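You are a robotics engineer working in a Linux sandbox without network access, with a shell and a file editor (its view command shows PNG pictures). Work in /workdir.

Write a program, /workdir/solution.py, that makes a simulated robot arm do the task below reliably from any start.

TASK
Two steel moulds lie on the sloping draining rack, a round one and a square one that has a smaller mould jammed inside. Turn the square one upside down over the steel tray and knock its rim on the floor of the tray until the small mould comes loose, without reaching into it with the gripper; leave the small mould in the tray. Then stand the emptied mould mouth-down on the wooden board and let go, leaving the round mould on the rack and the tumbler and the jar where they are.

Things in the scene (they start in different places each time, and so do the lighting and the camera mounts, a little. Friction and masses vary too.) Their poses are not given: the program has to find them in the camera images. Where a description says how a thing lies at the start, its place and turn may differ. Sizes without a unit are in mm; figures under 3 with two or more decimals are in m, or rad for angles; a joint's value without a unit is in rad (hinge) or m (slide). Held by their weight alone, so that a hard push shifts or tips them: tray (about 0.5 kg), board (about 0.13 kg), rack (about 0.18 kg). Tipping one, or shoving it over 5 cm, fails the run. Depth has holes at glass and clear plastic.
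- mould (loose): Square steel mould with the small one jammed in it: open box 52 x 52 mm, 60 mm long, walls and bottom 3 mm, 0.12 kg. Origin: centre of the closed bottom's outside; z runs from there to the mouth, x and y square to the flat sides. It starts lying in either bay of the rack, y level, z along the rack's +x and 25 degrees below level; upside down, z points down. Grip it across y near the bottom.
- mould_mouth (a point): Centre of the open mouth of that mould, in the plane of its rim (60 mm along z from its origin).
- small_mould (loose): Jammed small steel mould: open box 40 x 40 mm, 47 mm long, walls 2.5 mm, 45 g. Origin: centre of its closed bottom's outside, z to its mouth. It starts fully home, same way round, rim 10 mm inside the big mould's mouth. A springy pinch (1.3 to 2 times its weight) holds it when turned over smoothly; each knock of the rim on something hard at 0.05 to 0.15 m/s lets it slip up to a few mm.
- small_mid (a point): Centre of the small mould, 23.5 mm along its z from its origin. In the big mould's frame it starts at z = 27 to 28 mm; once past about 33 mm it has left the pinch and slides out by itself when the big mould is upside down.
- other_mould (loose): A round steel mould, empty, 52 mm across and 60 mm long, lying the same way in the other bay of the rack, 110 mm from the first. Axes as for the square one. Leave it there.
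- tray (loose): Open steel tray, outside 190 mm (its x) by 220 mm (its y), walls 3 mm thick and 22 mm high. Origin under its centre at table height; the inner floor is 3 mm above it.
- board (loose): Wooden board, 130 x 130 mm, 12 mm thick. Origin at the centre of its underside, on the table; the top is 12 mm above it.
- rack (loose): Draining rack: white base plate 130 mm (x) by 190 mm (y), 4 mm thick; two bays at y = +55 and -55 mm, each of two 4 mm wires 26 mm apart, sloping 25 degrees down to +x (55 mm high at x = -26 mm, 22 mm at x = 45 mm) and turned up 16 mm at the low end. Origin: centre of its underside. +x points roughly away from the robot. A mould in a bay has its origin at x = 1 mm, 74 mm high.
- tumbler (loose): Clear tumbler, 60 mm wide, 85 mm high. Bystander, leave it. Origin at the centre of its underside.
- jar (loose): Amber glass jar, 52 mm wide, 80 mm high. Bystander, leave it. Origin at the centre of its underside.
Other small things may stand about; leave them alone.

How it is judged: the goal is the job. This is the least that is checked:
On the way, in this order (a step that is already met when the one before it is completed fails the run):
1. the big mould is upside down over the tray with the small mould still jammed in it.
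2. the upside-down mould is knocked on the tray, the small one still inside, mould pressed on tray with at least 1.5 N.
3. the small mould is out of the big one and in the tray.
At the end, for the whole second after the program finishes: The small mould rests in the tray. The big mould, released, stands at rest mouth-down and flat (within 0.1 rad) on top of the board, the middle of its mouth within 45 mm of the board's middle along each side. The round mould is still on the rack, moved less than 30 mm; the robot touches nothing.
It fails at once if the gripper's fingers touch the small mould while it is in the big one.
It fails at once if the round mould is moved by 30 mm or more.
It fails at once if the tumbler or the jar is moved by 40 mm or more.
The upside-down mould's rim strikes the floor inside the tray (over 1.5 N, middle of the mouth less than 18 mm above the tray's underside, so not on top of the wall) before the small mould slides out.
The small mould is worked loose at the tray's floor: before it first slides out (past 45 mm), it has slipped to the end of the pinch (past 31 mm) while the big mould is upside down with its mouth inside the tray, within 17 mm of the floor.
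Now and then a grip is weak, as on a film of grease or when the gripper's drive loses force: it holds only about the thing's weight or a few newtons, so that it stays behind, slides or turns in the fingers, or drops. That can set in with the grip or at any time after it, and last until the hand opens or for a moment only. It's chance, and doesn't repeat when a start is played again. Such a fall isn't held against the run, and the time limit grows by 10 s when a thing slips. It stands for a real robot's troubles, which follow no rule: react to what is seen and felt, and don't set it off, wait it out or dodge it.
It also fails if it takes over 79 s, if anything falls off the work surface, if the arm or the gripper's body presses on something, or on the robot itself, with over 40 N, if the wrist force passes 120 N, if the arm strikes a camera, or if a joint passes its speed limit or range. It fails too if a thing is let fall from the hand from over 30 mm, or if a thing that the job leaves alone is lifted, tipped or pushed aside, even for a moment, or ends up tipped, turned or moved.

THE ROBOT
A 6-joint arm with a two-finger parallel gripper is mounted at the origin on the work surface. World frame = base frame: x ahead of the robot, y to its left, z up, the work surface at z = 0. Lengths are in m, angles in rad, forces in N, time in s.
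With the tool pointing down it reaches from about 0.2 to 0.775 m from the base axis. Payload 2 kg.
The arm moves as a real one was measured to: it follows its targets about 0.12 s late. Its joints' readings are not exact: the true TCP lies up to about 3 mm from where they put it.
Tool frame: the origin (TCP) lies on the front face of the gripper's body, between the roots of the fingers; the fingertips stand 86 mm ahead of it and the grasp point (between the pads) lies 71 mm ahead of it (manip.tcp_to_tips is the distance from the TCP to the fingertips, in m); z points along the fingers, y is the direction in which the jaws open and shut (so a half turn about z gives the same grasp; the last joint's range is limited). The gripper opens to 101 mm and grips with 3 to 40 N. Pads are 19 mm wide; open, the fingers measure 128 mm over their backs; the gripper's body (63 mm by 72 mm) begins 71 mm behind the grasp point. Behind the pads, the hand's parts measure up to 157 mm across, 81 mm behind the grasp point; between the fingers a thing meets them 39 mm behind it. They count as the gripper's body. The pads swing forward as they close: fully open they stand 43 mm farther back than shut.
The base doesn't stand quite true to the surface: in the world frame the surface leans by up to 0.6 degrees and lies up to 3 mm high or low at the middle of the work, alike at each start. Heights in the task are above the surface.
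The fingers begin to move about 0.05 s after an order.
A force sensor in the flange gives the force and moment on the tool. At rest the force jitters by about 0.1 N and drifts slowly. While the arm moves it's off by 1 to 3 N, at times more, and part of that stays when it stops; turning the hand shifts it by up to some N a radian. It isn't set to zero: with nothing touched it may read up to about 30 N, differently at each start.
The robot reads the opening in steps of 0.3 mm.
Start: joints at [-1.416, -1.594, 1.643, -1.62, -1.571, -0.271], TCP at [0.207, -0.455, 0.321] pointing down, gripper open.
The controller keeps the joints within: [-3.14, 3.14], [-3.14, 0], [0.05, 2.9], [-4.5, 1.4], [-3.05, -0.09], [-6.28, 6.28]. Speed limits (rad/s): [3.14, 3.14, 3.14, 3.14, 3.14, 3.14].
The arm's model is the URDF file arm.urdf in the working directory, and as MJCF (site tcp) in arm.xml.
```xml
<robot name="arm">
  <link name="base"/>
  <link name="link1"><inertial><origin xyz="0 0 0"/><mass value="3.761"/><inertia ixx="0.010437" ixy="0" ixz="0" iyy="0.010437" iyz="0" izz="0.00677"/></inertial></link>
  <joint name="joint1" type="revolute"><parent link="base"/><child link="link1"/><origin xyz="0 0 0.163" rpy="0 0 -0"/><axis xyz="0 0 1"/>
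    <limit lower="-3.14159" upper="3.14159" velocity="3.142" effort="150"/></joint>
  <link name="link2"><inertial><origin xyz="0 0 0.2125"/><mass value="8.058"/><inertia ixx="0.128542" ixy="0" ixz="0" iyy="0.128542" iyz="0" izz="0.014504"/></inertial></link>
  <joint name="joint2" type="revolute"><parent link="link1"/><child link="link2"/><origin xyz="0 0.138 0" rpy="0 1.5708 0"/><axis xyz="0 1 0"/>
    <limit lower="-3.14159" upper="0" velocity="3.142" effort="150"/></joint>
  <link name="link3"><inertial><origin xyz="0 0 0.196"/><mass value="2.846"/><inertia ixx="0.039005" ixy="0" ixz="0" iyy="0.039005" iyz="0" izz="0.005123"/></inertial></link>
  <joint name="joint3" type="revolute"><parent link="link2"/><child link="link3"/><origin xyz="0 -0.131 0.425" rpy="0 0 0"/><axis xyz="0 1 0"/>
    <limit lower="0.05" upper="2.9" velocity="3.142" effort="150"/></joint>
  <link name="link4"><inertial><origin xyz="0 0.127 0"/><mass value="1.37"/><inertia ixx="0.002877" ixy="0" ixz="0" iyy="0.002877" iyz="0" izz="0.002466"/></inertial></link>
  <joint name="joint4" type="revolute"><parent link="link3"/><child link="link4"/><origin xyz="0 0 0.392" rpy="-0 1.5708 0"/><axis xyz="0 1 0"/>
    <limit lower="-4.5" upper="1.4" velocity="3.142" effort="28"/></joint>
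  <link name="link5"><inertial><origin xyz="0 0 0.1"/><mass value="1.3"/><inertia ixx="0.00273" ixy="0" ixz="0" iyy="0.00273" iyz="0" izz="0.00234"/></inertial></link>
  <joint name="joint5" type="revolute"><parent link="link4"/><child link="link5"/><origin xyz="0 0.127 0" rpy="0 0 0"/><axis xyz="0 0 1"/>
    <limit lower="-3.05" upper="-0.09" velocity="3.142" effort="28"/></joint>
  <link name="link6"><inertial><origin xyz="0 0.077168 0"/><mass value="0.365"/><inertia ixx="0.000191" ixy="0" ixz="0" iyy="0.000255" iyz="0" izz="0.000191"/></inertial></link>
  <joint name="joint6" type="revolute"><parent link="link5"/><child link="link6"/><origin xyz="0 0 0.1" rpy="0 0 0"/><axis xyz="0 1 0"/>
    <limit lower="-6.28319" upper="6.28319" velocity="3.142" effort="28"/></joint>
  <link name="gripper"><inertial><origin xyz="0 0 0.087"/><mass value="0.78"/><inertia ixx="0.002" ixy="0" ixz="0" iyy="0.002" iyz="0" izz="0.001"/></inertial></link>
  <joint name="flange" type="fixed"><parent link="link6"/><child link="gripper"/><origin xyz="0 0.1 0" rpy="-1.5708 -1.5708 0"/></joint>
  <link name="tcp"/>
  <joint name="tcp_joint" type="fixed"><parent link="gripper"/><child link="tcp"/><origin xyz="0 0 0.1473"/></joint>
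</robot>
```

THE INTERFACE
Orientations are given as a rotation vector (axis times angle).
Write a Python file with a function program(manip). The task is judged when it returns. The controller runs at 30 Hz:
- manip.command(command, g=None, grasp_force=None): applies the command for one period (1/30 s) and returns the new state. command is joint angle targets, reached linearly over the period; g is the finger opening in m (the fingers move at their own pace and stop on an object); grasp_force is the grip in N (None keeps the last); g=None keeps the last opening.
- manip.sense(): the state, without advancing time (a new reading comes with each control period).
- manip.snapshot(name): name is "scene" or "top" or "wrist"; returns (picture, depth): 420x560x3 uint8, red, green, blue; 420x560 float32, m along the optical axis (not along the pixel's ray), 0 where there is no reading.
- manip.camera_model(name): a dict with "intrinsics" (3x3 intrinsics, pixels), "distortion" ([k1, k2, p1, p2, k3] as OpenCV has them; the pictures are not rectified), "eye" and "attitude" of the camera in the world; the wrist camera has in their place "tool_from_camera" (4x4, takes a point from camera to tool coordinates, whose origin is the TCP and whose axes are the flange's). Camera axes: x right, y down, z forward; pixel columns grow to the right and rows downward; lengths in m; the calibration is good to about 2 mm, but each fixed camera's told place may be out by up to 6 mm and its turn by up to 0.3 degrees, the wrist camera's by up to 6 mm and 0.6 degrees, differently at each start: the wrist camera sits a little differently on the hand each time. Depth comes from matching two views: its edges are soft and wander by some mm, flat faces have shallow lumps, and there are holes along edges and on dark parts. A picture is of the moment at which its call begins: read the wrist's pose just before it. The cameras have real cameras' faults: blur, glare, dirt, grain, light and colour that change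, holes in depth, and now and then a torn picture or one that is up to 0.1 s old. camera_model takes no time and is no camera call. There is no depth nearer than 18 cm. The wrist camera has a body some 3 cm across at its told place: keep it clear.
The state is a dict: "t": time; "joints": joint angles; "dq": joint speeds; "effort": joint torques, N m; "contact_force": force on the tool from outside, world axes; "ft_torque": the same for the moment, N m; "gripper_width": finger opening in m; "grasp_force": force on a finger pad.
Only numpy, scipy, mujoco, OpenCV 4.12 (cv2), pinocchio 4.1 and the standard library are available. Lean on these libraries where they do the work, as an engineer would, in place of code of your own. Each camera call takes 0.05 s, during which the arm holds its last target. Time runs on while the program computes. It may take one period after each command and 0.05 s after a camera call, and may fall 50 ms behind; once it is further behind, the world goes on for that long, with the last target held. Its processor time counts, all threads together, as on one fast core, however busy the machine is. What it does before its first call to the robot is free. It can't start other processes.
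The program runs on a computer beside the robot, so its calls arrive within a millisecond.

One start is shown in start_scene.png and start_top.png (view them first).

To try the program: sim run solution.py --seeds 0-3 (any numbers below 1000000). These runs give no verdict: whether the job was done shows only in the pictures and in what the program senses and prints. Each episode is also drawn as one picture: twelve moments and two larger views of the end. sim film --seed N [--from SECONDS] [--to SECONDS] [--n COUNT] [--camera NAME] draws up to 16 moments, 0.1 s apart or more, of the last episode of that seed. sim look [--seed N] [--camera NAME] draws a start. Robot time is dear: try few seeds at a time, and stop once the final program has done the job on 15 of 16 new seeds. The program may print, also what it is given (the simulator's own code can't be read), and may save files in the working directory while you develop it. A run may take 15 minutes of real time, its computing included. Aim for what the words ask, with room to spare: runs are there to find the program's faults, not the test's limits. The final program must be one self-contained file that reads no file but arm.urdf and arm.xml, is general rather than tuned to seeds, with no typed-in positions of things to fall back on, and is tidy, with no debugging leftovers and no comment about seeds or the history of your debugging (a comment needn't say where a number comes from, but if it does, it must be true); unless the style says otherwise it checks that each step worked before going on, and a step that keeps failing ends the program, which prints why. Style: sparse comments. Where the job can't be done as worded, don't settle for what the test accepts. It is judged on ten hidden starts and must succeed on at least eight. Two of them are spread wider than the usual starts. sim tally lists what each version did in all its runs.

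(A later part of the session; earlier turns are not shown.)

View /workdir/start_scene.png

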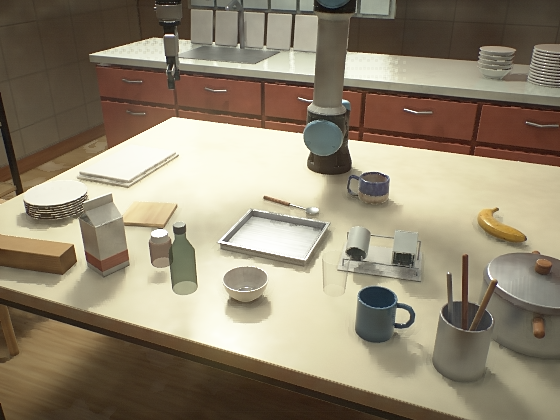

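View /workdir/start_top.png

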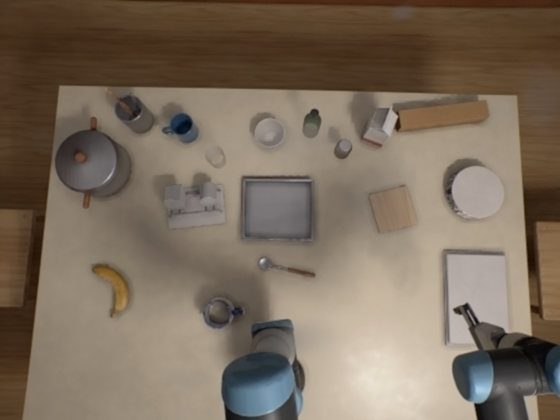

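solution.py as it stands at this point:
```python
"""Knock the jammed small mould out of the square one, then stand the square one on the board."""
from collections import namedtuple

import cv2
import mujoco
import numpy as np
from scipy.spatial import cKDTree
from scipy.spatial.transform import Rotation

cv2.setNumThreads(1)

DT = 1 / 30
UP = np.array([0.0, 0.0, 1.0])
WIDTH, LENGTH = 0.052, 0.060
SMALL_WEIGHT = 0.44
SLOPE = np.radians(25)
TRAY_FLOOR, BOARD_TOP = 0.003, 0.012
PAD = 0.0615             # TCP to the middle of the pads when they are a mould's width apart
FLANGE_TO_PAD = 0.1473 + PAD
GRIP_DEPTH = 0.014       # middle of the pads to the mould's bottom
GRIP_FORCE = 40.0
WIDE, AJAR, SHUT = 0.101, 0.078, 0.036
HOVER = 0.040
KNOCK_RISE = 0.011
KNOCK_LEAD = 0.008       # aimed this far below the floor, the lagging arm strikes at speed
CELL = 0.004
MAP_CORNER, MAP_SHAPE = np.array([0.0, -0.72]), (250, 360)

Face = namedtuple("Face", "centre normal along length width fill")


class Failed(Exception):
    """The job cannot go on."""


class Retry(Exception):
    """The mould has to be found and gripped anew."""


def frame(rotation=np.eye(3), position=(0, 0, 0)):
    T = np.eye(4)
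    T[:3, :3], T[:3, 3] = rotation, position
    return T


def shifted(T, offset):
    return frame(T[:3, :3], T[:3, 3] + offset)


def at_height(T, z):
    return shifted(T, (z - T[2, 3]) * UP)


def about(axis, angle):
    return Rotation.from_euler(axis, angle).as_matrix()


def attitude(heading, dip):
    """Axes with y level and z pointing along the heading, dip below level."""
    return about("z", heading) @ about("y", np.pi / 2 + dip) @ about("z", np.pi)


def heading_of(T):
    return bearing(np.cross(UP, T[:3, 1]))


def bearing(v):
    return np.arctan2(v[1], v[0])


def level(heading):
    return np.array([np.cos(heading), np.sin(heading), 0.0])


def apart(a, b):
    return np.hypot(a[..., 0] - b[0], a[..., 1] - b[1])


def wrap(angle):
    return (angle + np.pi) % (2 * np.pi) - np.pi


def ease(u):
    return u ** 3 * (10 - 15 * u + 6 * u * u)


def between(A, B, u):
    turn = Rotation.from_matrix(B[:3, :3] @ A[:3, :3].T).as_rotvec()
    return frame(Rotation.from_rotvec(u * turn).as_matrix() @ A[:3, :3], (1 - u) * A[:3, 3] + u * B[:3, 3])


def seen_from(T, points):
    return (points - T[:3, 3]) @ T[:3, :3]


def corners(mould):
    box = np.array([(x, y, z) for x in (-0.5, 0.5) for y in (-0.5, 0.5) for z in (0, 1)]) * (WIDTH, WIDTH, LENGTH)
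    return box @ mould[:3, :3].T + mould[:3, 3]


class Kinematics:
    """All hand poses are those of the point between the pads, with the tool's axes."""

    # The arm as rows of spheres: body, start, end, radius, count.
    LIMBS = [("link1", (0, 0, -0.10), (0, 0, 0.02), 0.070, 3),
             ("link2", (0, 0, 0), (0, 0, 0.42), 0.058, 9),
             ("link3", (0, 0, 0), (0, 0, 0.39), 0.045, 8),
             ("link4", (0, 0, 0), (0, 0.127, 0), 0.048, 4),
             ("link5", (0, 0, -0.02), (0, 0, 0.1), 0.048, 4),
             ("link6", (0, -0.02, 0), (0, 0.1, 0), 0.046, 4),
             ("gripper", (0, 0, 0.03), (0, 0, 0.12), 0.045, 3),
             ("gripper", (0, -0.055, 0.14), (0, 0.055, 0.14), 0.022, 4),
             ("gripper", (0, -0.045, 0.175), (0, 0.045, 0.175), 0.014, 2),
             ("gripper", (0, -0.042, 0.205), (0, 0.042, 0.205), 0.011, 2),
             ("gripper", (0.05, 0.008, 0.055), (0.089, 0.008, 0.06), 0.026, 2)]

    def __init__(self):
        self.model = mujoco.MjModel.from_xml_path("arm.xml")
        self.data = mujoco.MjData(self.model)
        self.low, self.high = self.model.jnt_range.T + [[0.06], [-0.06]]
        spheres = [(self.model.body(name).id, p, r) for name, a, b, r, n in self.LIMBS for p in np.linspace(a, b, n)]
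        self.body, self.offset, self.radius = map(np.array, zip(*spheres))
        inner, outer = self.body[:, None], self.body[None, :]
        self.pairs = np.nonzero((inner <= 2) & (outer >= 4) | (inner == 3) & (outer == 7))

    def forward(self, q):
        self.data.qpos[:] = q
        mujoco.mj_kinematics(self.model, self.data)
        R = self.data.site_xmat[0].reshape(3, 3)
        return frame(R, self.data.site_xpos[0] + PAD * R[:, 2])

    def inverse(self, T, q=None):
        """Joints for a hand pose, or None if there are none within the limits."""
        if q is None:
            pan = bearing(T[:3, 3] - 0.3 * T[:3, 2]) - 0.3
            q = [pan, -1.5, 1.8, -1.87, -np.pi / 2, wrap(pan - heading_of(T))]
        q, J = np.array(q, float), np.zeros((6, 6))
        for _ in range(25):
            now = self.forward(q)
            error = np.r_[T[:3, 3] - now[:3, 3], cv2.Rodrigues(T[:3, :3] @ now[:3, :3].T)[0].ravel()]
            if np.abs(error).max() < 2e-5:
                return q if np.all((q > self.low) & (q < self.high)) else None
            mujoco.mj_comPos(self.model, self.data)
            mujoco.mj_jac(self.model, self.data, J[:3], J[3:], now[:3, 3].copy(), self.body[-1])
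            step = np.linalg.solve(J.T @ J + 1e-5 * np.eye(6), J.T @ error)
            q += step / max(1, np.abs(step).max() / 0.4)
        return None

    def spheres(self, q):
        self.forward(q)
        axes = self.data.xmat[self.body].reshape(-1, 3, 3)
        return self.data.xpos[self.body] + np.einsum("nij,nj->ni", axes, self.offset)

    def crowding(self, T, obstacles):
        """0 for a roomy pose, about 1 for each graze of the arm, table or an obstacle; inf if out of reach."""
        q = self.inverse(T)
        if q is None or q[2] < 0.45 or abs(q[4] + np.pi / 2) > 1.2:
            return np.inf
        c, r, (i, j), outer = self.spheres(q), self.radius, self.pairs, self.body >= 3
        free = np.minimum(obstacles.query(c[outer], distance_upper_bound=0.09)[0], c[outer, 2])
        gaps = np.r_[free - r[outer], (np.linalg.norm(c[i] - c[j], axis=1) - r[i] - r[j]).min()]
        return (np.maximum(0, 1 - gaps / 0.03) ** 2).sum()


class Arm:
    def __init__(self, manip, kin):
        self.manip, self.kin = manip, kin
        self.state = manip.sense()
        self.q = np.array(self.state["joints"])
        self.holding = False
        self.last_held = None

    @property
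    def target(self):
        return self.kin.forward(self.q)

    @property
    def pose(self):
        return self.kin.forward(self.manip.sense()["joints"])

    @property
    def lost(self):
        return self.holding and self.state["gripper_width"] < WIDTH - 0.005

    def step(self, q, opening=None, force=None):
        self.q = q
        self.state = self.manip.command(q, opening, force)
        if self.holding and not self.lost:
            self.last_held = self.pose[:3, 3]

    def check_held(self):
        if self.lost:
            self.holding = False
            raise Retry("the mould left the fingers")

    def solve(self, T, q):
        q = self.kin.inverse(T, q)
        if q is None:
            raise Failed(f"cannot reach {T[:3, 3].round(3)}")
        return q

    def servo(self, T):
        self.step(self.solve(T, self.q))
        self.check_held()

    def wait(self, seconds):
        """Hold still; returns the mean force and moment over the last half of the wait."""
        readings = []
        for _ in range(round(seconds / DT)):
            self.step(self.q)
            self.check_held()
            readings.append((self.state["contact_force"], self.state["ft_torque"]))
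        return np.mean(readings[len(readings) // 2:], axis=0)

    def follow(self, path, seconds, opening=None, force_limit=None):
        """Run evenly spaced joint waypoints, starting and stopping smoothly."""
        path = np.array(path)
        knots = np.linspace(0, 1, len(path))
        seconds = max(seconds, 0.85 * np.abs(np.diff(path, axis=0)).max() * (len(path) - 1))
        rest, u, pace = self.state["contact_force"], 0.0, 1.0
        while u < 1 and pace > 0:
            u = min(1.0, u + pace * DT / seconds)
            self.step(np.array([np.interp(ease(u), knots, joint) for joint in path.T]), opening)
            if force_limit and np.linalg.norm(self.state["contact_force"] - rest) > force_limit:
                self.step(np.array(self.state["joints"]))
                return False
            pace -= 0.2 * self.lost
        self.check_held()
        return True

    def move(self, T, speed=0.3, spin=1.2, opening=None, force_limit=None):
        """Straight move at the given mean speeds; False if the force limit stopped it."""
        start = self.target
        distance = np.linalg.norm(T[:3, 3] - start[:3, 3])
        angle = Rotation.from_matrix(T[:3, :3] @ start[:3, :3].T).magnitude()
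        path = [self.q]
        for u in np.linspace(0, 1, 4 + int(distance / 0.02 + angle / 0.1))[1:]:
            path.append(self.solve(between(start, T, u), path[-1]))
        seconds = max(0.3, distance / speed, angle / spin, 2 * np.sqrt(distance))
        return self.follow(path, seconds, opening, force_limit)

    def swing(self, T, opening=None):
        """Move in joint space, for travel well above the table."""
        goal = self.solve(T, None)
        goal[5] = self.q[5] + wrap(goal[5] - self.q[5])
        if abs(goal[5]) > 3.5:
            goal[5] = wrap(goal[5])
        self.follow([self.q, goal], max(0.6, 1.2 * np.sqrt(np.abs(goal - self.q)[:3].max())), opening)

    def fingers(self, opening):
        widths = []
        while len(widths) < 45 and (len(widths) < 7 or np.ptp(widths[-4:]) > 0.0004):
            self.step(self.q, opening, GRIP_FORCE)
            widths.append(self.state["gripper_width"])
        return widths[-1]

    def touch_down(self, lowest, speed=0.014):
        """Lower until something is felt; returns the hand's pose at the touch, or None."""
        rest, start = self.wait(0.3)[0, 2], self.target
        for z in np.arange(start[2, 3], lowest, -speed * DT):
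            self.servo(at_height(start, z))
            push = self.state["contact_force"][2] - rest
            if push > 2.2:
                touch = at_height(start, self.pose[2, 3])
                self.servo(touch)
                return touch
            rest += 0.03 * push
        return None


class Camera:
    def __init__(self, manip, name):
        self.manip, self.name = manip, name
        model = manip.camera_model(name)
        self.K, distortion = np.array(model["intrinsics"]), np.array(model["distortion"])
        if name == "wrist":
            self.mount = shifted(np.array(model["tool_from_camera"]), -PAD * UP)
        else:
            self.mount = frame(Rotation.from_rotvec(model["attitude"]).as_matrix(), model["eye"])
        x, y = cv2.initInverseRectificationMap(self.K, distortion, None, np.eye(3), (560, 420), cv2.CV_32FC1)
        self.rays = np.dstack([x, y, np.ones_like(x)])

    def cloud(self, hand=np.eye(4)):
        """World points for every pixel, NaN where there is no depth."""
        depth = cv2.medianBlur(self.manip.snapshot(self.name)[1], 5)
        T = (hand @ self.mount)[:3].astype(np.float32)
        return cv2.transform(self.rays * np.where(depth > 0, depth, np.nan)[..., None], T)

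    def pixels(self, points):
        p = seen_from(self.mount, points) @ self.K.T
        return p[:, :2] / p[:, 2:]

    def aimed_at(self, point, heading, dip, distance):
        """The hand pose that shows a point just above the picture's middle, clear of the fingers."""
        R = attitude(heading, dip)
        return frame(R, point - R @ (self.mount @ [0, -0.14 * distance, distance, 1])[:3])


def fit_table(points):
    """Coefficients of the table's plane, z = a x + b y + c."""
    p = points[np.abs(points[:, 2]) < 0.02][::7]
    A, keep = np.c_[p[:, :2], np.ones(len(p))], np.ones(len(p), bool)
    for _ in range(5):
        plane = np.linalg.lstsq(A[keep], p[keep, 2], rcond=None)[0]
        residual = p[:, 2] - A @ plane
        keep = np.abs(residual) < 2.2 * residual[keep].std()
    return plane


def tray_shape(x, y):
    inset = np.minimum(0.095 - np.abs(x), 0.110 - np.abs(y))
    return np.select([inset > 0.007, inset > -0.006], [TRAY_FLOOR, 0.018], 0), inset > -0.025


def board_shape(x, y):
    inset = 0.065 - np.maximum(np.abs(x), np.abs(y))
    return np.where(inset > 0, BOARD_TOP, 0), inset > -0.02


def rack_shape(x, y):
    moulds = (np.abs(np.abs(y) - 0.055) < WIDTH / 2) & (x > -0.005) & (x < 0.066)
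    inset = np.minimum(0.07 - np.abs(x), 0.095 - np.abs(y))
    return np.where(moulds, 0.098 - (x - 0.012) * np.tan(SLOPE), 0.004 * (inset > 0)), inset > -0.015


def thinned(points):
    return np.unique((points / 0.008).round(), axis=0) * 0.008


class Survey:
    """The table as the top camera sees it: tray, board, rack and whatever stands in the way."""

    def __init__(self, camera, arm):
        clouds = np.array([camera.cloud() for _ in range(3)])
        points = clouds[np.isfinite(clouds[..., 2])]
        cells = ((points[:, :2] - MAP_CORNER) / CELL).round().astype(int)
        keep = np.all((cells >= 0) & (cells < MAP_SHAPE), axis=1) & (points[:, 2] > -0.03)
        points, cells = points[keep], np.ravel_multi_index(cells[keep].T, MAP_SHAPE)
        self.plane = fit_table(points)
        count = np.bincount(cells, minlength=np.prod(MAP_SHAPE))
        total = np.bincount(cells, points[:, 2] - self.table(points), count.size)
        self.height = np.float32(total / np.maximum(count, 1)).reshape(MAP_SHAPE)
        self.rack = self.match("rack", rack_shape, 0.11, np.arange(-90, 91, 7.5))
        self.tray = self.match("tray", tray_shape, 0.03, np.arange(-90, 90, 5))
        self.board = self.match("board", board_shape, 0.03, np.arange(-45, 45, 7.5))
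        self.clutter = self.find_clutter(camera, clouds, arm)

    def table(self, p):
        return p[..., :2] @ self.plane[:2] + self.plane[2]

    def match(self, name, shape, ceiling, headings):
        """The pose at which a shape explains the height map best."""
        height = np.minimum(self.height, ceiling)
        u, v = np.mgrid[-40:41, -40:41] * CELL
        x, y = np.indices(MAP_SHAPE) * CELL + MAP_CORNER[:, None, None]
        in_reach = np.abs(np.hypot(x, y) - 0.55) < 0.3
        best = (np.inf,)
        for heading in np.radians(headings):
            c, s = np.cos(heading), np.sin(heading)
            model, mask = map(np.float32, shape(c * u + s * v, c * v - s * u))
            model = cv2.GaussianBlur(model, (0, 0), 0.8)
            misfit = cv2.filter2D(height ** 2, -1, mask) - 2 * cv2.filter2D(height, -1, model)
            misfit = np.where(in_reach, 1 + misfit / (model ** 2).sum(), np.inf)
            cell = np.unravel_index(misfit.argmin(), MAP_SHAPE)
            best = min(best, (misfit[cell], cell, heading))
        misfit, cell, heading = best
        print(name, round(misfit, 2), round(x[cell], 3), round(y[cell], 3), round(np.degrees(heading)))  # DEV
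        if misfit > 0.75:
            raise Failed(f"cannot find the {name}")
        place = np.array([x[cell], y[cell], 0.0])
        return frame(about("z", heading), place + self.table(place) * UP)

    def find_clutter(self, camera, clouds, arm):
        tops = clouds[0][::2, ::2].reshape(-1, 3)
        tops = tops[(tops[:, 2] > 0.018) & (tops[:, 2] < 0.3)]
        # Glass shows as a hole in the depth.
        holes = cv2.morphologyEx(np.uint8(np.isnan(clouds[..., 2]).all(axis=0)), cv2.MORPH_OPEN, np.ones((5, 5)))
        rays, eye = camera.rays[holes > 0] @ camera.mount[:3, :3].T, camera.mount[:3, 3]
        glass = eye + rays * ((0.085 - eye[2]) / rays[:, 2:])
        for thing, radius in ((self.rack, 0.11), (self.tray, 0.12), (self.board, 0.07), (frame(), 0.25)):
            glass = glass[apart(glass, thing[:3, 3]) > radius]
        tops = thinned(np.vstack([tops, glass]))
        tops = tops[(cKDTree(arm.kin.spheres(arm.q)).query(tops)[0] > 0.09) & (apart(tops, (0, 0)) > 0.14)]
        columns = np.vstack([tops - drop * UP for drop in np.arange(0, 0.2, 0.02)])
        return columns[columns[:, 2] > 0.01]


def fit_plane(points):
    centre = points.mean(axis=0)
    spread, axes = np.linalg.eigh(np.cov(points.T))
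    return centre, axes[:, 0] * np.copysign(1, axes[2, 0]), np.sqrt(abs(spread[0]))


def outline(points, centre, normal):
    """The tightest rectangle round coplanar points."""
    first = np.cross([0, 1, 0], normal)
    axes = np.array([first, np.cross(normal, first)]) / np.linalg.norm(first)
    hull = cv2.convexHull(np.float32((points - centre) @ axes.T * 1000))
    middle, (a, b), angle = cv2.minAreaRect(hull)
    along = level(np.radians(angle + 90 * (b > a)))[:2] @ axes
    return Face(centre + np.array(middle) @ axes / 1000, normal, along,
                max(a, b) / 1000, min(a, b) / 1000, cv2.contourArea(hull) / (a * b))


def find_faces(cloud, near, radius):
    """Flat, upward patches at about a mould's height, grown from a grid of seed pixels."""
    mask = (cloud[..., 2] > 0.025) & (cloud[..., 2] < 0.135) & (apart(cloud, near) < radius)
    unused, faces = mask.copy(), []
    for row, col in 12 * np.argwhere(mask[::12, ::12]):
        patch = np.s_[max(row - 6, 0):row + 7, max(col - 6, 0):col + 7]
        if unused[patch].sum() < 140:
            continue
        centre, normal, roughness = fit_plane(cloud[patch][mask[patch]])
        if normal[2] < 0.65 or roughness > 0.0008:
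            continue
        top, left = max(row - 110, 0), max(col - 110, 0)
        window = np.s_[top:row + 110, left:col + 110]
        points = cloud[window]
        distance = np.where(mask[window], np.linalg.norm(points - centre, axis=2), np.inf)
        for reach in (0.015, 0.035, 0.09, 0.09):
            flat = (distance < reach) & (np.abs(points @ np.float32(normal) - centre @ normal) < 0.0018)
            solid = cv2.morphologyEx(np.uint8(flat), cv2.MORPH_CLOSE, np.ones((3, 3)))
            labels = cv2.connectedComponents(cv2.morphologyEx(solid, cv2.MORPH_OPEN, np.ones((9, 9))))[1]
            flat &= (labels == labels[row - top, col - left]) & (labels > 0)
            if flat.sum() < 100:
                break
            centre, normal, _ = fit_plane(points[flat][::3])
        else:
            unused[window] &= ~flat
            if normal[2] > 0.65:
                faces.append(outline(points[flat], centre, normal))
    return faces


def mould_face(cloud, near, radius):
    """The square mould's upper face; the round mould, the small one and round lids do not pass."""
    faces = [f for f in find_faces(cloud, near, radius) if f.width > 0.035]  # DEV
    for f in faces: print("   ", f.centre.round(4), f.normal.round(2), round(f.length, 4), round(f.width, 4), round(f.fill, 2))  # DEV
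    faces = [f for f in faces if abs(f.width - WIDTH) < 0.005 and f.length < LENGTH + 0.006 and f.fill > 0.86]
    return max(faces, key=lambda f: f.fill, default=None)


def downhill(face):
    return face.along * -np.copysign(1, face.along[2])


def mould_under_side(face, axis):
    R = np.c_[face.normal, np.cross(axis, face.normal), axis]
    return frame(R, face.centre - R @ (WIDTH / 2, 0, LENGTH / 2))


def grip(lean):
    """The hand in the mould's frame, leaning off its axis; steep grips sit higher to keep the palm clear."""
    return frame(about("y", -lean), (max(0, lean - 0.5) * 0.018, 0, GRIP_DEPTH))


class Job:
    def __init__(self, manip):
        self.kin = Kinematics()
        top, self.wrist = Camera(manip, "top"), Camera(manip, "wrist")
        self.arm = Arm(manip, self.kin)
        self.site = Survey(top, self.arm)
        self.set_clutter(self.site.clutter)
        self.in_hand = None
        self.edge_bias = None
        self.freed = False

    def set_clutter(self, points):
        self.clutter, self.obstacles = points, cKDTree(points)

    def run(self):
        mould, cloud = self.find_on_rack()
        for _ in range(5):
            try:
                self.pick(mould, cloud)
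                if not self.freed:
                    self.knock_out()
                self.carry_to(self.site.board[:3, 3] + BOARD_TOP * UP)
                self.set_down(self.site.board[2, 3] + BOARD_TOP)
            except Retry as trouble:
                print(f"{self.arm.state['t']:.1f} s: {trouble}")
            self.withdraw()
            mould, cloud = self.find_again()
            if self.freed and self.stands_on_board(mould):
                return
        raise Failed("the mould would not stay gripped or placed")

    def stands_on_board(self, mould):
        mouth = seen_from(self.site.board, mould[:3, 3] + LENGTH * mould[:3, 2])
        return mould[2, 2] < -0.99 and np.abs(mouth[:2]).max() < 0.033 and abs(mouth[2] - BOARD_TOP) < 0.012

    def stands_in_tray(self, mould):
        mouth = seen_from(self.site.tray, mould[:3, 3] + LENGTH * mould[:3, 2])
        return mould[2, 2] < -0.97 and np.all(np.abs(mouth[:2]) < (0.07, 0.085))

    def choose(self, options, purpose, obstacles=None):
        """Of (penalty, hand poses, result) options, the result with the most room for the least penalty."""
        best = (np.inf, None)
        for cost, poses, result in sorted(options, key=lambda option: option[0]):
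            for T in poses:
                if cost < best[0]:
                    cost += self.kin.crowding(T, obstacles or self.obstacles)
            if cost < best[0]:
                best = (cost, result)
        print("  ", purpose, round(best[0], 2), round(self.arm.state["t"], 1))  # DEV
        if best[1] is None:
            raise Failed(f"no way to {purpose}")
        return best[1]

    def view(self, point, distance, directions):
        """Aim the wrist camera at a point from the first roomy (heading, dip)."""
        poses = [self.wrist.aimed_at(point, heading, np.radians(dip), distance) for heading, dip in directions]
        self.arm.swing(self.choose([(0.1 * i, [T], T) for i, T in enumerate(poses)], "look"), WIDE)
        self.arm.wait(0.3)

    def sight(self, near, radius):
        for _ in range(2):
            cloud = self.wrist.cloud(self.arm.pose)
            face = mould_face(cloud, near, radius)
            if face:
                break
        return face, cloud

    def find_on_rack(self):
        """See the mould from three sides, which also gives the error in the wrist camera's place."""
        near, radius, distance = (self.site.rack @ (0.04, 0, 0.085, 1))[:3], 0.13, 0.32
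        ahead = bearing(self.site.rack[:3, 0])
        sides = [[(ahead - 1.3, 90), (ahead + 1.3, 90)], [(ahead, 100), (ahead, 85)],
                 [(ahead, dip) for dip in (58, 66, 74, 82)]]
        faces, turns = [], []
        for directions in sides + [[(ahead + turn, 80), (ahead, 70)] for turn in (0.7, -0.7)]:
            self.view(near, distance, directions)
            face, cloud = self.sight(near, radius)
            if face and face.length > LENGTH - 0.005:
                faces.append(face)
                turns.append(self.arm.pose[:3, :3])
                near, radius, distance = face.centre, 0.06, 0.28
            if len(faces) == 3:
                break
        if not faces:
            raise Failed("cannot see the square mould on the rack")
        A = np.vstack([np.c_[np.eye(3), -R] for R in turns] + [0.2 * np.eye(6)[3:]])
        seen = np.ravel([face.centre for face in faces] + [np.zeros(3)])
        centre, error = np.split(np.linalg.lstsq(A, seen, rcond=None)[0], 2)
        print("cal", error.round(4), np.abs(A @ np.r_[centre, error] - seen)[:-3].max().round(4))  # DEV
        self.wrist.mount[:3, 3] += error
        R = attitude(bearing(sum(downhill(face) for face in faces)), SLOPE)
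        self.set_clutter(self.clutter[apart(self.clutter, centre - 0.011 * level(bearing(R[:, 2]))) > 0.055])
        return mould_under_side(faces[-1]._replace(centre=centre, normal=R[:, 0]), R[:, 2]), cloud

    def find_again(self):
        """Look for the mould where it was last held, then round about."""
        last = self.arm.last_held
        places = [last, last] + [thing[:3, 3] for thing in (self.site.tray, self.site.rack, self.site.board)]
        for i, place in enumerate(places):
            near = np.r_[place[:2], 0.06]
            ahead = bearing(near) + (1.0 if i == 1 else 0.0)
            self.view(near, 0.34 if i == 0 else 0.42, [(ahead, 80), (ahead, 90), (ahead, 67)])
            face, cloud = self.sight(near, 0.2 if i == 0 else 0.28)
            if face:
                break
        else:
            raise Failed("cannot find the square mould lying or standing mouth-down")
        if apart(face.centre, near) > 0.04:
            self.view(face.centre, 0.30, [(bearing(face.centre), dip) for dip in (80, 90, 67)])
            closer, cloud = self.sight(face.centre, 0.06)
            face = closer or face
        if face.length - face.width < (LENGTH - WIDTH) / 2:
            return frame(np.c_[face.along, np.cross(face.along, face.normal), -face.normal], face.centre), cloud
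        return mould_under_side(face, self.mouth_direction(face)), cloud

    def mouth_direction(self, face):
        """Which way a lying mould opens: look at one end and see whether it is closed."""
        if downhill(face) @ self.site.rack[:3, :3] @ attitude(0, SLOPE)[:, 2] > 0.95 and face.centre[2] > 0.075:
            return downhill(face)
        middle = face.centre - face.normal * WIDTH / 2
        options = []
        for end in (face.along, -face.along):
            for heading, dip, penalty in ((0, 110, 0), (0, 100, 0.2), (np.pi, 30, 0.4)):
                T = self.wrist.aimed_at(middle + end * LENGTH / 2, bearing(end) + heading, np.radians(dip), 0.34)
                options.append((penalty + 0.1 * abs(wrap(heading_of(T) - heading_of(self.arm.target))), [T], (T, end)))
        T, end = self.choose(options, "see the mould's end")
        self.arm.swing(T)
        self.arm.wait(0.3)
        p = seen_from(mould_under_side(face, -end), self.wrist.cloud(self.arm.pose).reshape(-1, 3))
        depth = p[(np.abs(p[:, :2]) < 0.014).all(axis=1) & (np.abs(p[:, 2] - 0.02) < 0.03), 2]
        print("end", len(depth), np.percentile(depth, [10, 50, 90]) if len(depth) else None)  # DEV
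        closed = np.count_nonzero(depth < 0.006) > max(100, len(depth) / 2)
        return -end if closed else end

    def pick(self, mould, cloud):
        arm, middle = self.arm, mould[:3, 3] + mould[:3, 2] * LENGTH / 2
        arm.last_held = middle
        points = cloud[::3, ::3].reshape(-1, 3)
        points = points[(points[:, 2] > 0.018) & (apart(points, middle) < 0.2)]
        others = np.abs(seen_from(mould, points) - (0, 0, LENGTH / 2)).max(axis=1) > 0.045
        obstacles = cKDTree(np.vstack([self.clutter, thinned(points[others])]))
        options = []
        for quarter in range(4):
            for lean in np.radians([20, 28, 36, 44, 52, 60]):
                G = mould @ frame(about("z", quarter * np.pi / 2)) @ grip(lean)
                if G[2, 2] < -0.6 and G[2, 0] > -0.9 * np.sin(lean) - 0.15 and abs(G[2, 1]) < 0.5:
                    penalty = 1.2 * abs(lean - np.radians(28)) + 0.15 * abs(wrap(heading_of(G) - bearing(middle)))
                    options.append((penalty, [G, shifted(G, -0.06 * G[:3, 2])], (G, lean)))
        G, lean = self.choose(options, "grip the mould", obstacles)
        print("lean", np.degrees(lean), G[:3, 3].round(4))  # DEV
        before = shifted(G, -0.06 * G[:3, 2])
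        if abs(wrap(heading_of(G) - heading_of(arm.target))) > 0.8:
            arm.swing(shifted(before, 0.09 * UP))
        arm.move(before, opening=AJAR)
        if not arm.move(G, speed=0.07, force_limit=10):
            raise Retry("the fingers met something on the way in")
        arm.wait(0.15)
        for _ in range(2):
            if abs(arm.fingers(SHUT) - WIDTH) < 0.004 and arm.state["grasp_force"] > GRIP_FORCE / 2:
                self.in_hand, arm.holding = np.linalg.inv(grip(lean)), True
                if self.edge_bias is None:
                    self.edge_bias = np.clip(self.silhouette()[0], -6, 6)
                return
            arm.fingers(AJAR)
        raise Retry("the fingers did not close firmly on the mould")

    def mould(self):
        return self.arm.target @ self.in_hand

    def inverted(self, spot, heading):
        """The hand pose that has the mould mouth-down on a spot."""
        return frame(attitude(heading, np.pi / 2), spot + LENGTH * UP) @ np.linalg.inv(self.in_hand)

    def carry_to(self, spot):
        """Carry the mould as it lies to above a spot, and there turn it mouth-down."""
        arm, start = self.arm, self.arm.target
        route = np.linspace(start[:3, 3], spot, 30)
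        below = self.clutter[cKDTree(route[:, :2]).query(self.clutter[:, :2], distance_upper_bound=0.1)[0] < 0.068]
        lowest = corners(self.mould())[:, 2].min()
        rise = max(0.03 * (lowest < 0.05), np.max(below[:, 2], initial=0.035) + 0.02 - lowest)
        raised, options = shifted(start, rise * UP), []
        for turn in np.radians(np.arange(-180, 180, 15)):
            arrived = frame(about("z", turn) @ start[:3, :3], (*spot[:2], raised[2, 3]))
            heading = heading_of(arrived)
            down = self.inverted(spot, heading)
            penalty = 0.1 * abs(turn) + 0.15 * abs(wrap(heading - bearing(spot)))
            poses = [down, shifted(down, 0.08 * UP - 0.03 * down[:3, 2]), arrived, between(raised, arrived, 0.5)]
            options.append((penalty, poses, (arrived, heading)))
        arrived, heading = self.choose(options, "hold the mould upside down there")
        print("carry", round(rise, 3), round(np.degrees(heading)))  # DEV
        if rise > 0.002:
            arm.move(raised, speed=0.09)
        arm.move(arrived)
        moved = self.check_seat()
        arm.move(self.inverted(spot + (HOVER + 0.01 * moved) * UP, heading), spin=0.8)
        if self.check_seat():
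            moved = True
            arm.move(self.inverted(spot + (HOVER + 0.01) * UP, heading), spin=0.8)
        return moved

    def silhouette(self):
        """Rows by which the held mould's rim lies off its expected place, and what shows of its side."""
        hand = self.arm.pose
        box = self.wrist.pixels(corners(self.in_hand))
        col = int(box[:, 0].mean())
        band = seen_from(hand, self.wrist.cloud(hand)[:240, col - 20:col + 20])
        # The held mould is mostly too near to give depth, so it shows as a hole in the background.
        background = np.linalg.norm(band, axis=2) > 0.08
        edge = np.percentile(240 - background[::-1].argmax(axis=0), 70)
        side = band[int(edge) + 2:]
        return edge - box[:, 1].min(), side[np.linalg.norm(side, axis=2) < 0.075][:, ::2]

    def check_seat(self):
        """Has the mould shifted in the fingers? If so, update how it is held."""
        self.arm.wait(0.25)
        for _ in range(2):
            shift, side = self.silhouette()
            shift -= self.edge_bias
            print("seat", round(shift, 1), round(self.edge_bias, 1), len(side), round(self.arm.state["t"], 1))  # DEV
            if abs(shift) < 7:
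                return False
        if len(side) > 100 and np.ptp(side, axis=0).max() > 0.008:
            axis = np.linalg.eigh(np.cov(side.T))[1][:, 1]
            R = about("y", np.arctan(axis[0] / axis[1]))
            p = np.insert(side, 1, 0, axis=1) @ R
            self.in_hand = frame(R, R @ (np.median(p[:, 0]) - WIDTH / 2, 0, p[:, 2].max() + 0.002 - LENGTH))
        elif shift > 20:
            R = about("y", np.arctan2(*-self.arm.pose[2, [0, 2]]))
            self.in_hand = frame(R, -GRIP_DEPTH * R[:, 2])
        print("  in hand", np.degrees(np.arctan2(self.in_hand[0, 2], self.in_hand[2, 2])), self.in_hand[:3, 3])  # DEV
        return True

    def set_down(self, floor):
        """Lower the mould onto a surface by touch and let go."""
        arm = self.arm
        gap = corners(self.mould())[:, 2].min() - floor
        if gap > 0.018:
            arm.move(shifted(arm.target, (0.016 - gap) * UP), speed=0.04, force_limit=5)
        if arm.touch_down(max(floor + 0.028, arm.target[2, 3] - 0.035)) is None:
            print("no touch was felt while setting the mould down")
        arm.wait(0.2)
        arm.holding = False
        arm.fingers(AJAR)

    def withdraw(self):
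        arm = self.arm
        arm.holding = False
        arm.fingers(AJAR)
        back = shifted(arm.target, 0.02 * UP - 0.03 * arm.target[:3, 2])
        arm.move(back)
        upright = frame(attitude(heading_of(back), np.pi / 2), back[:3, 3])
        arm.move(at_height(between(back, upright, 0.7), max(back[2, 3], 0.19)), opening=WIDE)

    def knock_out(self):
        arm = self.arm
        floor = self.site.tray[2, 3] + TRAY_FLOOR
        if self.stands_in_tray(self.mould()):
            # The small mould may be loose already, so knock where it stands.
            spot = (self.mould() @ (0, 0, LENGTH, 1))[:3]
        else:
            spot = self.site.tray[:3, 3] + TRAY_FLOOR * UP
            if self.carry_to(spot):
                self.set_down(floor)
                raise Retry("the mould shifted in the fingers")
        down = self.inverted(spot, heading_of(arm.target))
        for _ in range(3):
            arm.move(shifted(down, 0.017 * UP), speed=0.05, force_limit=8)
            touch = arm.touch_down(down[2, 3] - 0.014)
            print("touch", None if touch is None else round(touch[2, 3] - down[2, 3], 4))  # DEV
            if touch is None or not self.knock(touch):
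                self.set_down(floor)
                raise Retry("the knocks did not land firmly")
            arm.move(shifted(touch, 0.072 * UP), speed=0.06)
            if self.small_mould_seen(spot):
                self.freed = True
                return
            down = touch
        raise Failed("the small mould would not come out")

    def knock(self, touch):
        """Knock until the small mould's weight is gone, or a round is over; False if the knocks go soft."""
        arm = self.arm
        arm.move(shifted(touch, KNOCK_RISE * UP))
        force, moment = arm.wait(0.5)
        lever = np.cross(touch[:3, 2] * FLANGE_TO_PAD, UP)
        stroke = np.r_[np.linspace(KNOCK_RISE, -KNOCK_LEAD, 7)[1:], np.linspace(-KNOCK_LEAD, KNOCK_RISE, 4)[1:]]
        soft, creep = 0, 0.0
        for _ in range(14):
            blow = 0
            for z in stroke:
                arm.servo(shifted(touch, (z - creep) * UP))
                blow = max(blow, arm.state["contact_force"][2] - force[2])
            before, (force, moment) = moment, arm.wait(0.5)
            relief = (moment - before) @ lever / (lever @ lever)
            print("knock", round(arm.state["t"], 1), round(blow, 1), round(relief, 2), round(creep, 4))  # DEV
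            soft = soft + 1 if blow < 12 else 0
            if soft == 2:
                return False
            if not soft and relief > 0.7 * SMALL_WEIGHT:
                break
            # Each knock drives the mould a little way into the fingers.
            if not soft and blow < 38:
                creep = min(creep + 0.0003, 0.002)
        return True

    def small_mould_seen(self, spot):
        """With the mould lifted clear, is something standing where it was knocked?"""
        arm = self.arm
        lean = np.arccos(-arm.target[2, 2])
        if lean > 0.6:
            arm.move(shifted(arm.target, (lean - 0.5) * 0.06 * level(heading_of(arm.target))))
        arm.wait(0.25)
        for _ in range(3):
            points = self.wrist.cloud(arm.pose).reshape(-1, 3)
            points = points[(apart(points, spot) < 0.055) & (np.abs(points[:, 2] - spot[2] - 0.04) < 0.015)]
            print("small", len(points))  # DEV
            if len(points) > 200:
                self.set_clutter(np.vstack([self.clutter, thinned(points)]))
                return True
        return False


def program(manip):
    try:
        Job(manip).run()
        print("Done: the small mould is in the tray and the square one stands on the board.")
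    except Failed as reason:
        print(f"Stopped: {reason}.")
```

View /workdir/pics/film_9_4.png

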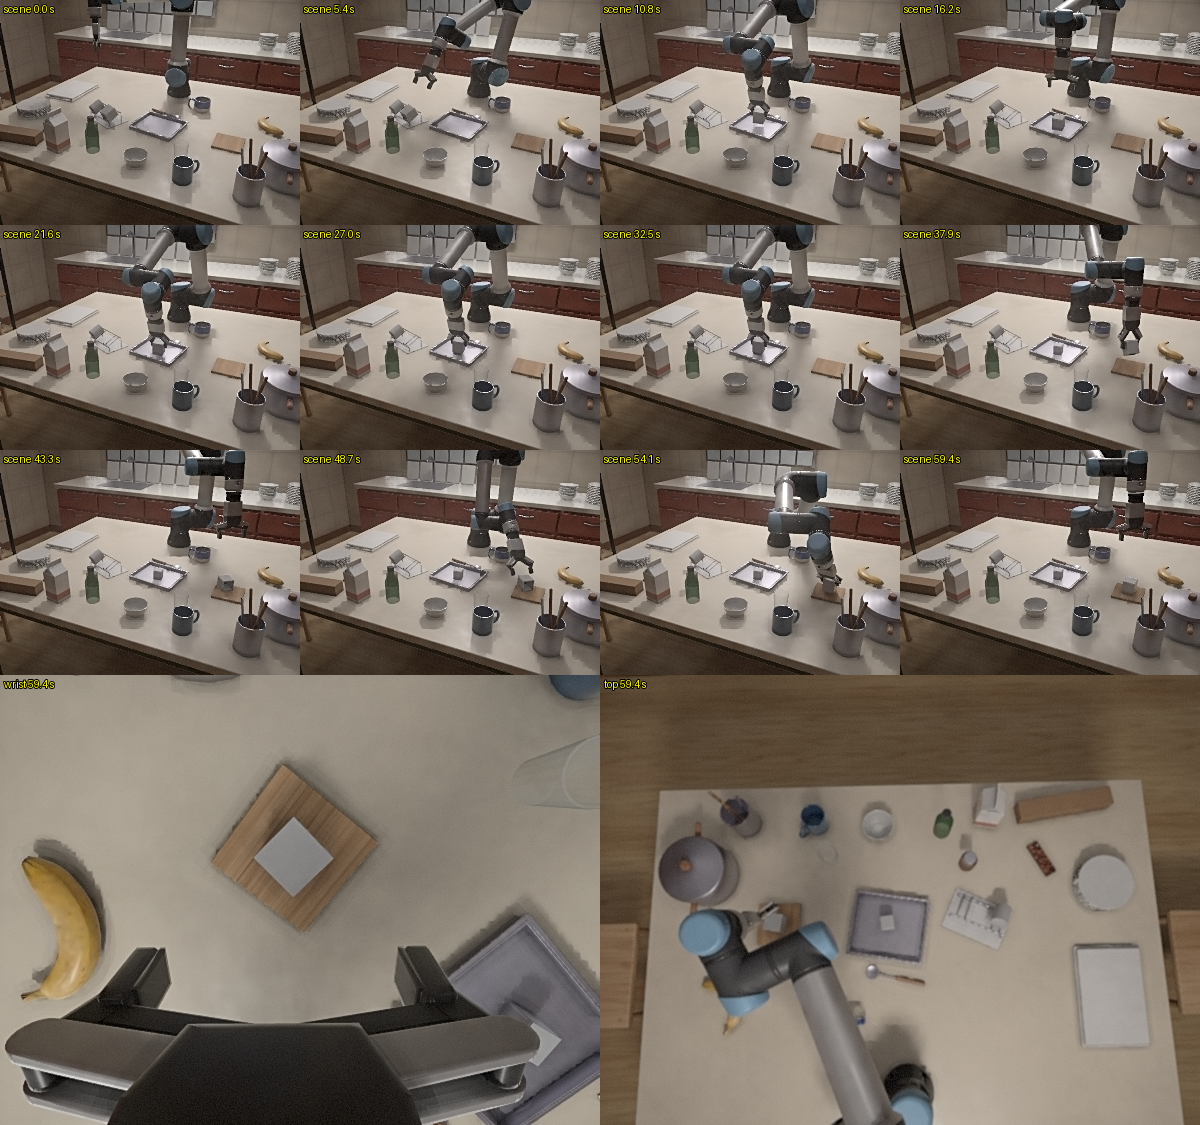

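```bash
cd /workdir; python - <<'E'
s=open('solution.py').read()
def rep(a,b):
    global s
    assert s.count(a)==1,a
    s=s.replace(a,b)
rep('''        band = seen_from(hand, self.wrist.cloud(hand)[:240, col - 20:col + 20])
''','''        band = self.wrist.cloud(hand)[:240, col - 20:col + 20]
        low, band = band[..., 2] < self.site.table(hand[:3, 3]) + 0.03, seen_from(hand, band)
''')
rep("background = np.linalg.norm(band, axis=2) > 0.08","background = low | (np.linalg.norm(band, axis=2) > 0.08)")
rep('''        side = band[int(edge) + 2:]
        return edge - box[:, 1].min(), side[np.linalg.norm(side, axis=2) < 0.075][:, ::2]''','''        side = band[int(edge) + 2:][~background[int(edge) + 2:]]
        return edge - box[:, 1].min(), side[np.isfinite(side[:, 0]), ::2]''')
rep("        soft, creep = 0, 0.0\n","        loads, soft, creep = [moment @ lever / (lever @ lever)], 0, 0.0\n")
rep('''            before, (force, moment) = moment, arm.wait(0.5)
            relief = (moment - before) @ lever / (lever @ lever)
''','''            force, moment = arm.wait(0.5)
            loads.append(moment @ lever / (lever @ lever))
            relief = loads[-1] - max(loads[-4:-1])
''')
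rep("GRIP_DEPTH = 0.014 ","GRIP_DEPTH = 0.013 ")
open('solution.py','w').write(s)
E
cat > inj.py <<'E'
exec(open('solution.py').read()); exec(open('dev.py').read())
class Inj(Log):
    t0=None; done=False; n=0; job=None
    def command(s,q,g=None,f=None):
        j=s.job; t=s.m.sense()['t']; weak=False
        if j and not s.done:
            a=j.arm; p=a.pose[:3,3]; dt=apart(p,j.site.tray[:3,3])
            if s.t0 is None and a.holding:
                go={'behind':True,'weak':True,'carry':dt<.17,'early':p[2]>.095,'turn':dt<.01 and a.pose[2,2]<-.97,'knock':s.n>=3,'board':j.freed and dt>.15,'lie':True}[MODE]
                if go: s.t0=t; print('INJECT',MODE,round(t,1),p)
                if go and MODE=='lie': j.in_hand=np.linalg.inv(grip(np.radians(50))); j.edge_bias=0; s.done=True
            if a.state['contact_force'][2]-s.o['log'][0][1]['contact_force'][2]>25 if s.o['log'] else 0: s.n+=1
            if s.t0 is not None and not s.done:
                if MODE in('weak','knock'):
                    if g is not None and g>.06: s.done=True
                    else: f=3.; weak=True
                elif t-s.t0<(.8 if MODE=='behind' else .3): g=.056
                else: g=SHUT; s.done=True
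        r=Log.command(s,q,g,f)
        return r
def program(m):
    np.set_printoptions(precision=4,suppress=True)
    m=Inj(m)
    try: m.job=Job(m); m.job.run(); print('DONE')
    except Failed as e: print('FAILED',e)
    finally: m.save()
E
cat > runinj.sh <<'E'
for a in "$@"; do m=${a%:*}; s=${a#*:}; (echo "MODE='$m'"; cat inj.py) > i_$m.py; sim run i_$m.py --seeds $s | grep -v "look 0\|^    rack\|^    tray\|^    board" ; done
E
bash runinj.sh knock:6 carry:7 turn:8 behind:9
```

```text
seed 6: ran (62.15 s, 0.7 s of it while the program computed)
  peaks (forces smoothed over 0.04 s; joint_speed as a share of its limit): {'wrist_N': 29.15, 'joint_speed': 0.67}
  printed:
        [0.5019 0.3667 0.0896] [0.39 0.13 0.91] 0.0601 0.0514 0.97
        [0.5047 0.3657 0.0894] [0.4  0.14 0.91] 0.0607 0.0514 0.97
        [0.5041 0.3647 0.087 ] [0.39 0.14 0.91] 0.0616 0.0522 0.96
    cal [ 0.0012 -0.0023  0.0017] 0.001
       grip the mould 0.04 5.7
    lean 28.0 [0.4799 0.3587 0.0708]
       hold the mould upside down there 0.03 7.7
    carry 0.081 5
    seat -1.0 0.2 0 10.1
    seat 0.0 0.2 0 12.0
    touch 0.0045
    knock 15.5 45.3 0.04 0.0
    INJECT knock 15.8 [0.6481 0.052  0.0547]
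    knock 16.3 56.8 0.02 0.0
    knock 17.1 2.9 0.65 0.0
    knock 17.9 1.0 -0.13 0.0
    20.0 s: the knocks did not land firmly
        [0.6465 0.0529 0.0668] [ 0. -0.  1.] 0.0517 0.0496 0.96
       grip the mould 0.0 22.4
    lean 28.0 [0.6464 0.0529 0.0538]
    touch -0.0001
    knock 28.7 24.8 -0.17 0.0
    knock 29.5 10.5 0.01 0.0003
    knock 30.3 10.8 0.03 0.0003
    32.3 s: the knocks did not land firmly
        [0.6463 0.0545 0.0667] [ 0. -0.  1.] 0.0519 0.0505 0.97
       grip the mould 0.0 34.8
    lean 28.0 [0.6463 0.0546 0.0537]
    touch 0.0003
    knock 41.0 59.6 -0.03 0.0
    knock 41.8 58.2 0.1 0.0
    knock 42.6 34.1 -0.08 0.0
    knock 43.4 34.2 -0.03 0.0003
    knock 44.2 45.2 -0.13 0.0006
    knock 45.0 33.3 0.09 0.0006
    knock 45.8 33.2 -0.02 0.0009
    knock 46.6 33.8 -0.1 0.0012
    knock 47.4 46.0 -0.22 0.0015
    knock 48.2 33.9 0.01 0.0015
    knock 49.0 33.4 -0.1 0.0018
    knock 49.8 34.2 -0.12 0.002
    knock 50.6 32.7 -0.21 0.002
    knock 51.4 29.0 -0.04 0.002
    small 3460
       hold the mould upside down there 0.18 52.8
    carry 0.029 -55
    seat 2.0 0.2 0 54.6
    seat 2.0 0.2 0 55.4
        [ 0.7367 -0.1909  0.0849] [-0.   -0.02  1.  ] 0.0376 0.0359 0.84
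        [ 0.6196 -0.2914  0.076 ] [-0.   -0.01  1.  ] 0.0521 0.051 0.94
    DONE
    saved data/r9_12556.pkl
seed 6 drawn, picture: /workdir/pics/film_10_6.png
1 run
seed 7: ran (18.9 s, 1.18 s of it while the program computed)
  peaks (forces smoothed over 0.04 s; joint_speed as a share of its limit): {'wrist_N': 4.3, 'joint_speed': 0.67}
  printed:
        [ 0.6186 -0.3286  0.0911] [0.41 0.01 0.91] 0.0584 0.0503 0.97
        [ 0.6183 -0.3287  0.0901] [0.42 0.03 0.91] 0.0606 0.052 0.98
        [ 0.6177 -0.3289  0.088 ] [0.42 0.04 0.91] 0.063 0.0516 0.96
    cal [0.001  0.0002 0.0013] 0.0012
       grip the mould 0.15 5.7
    lean 28.0 [ 0.5928 -0.3317  0.0722]
       hold the mould upside down there 0.01 7.7
    carry 0.03 5
    INJECT carry 8.9 [ 0.5383 -0.1487  0.1025]
    9.3 s: the mould left the fingers
        [ 0.6759 -0.1847  0.0854] [0.01 0.01 1.  ] 0.0392 0.0369 0.8
        [ 0.6744 -0.1846  0.0854] [0.01 0.02 1.  ] 0.0363 0.0355 0.83
        [ 0.6156 -0.5897  0.054 ] [-0.02 -0.02  1.  ] 0.1109 0.1017 0.8
        [ 0.589  -0.6301  0.0539] [0.02 0.01 1.  ] 0.1133 0.1049 0.78
        [ 0.5895 -0.5914  0.0543] [ 0.01 -0.02  1.  ] 0.133 0.1223 0.78
        [ 0.3756 -0.5577  0.0283] [0.01 0.01 1.  ] 0.0661 0.0526 0.66
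        [ 0.6157 -0.5898  0.054 ] [-0.02 -0.02  1.  ] 0.1091 0.1018 0.81
        [ 0.5892 -0.6301  0.0539] [0.01 0.02 1.  ] 0.1183 0.1017 0.77
        [ 0.5888 -0.5916  0.0543] [ 0.02 -0.02  1.  ] 0.1341 0.1214 0.78
        [ 0.3756 -0.5589  0.0285] [0.01 0.01 1.  ] 0.067 0.0523 0.65
    FAILED cannot find the square mould lying or standing mouth-down
    saved data/r10_13879.pkl
seed 7 drawn, picture: /workdir/pics/film_11_7.png
1 run
seed 8: ran (40.78 s, 0.8 s of it while the program computed)
  peaks (forces smoothed over 0.04 s; joint_speed as a share of its limit): {'wrist_N': 40.49, 'joint_speed': 0.69}
  printed:
        [0.5851 0.257  0.0882] [ 0.42 -0.04  0.91] 0.0596 0.0519 0.97
        [0.5837 0.2557 0.0883] [ 0.42 -0.02  0.91] 0.0596 0.0522 0.98
        [0.5844 0.2553 0.0852] [ 0.41 -0.02  0.91] 0.063 0.0524 0.94
    cal [ 0.0023 -0.0001 -0.0002] 0.0011
       grip the mould 0.07 5.8
    lean 28.0 [0.5595 0.2566 0.0713]
       hold the mould upside down there 0.01 7.7
    carry 0.088 -3
    seat 0.0 0.2 214 10.2
    INJECT turn 11.0 [ 0.4602 -0.0602  0.1343]
    11.6 s: the mould left the fingers
        [ 0.4943 -0.0595  0.066 ] [-0.  0.  1.] 0.0518 0.0514 0.96
       grip the mould 0.01 14.1
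    lean 28.0 [ 0.4943 -0.0595  0.053 ]
    touch 0.0003
    knock 20.0 61.5 0.02 0.0
    knock 20.8 49.1 0.02 0.0
    knock 21.6 46.7 -0.01 0.0
    knock 22.4 43.9 0.0 0.0
    knock 23.2 39.5 0.04 0.0
    knock 24.0 36.4 -0.04 0.0
    knock 24.8 39.4 0.03 0.0003
    knock 25.6 36.9 -0.08 0.0003
    knock 26.4 42.0 -0.09 0.0006
    knock 27.2 38.5 -0.09 0.0006
    knock 28.0 34.8 0.04 0.0006
    knock 28.8 41.1 -0.05 0.0009
    knock 29.6 37.6 -0.05 0.0009
    knock 30.4 42.1 0.02 0.0012
    small 2843
       hold the mould upside down there 0.07 31.7
    carry 0.0 -34
    seat 2.0 0.2 0 33.2
    seat 2.0 0.2 0 33.8
        [ 0.3525 -0.5519  0.027 ] [0.   0.01 1.  ] 0.0969 0.0593 0.68
        [ 0.4397 -0.3874  0.0748] [-0. -0.  1.] 0.0524 0.0519 0.95
    DONE
    saved data/r11_15351.pkl
seed 8 drawn, picture: /workdir/pics/film_12_8.png
1 run
seed 9: ran (36.34 s, 0.68 s of it while the program computed)
  peaks (forces smoothed over 0.04 s; joint_speed as a share of its limit): {'wrist_N': 26.5, 'joint_speed': 0.69}
  printed:
        [0.5263 0.4322 0.0884] [ 0.41 -0.01  0.91] 0.0589 0.0511 0.97
        [0.5303 0.4315 0.0884] [ 0.42 -0.01  0.91] 0.0592 0.0504 0.99
        [0.5291 0.4316 0.0877] [ 0.41 -0.    0.91] 0.0604 0.0511 0.97
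    cal [-0.001  -0.0027  0.0015] 0.0007
       grip the mould 0.12 5.8
    lean 28.0 [0.5026 0.4347 0.0702]
       hold the mould upside down there 0.12 7.8
    carry 0.089 29
    INJECT behind 7.8 [0.5026 0.4347 0.0704]
    8.8 s: the mould left the fingers
        [0.5303 0.4329 0.0864] [ 0.41 -0.01  0.91] 0.0618 0.0527 0.94
       grip the mould 0.16 11.4
    lean 28.0 [0.5041 0.4334 0.0696]
       hold the mould upside down there 0.12 13.7
    carry 0.089 29
    seat 1.7 0.6 23 16.5
    seat 2.7 0.6 45 18.3
    touch 0.0007
    knock 22.1 35.8 0.0 0.0
    knock 22.9 51.0 0.03 0.0003
    knock 23.7 37.6 0.01 0.0003
    knock 24.5 47.7 -0.03 0.0006
    knock 25.3 31.4 0.6 0.0006
    small 3181
       hold the mould upside down there 0.13 26.6
    carry 0.028 -31
    seat 3.7 0.6 0 28.9
    seat 4.7 0.6 0 29.7
        [ 0.3556 -0.5642  0.0265] [-0.    0.01  1.  ] 0.0915 0.0804 0.72
        [ 0.4466 -0.4116  0.0745] [-0.01 -0.    1.  ] 0.0524 0.0518 0.95
        [ 0.3438 -0.5429  0.0263] [-0.01  0.01  1.  ] 0.1043 0.0691 0.67
    DONE
    saved data/r12_16561.pkl
seed 9 drawn, picture: /workdir/pics/film_13_9.png
1 run
```

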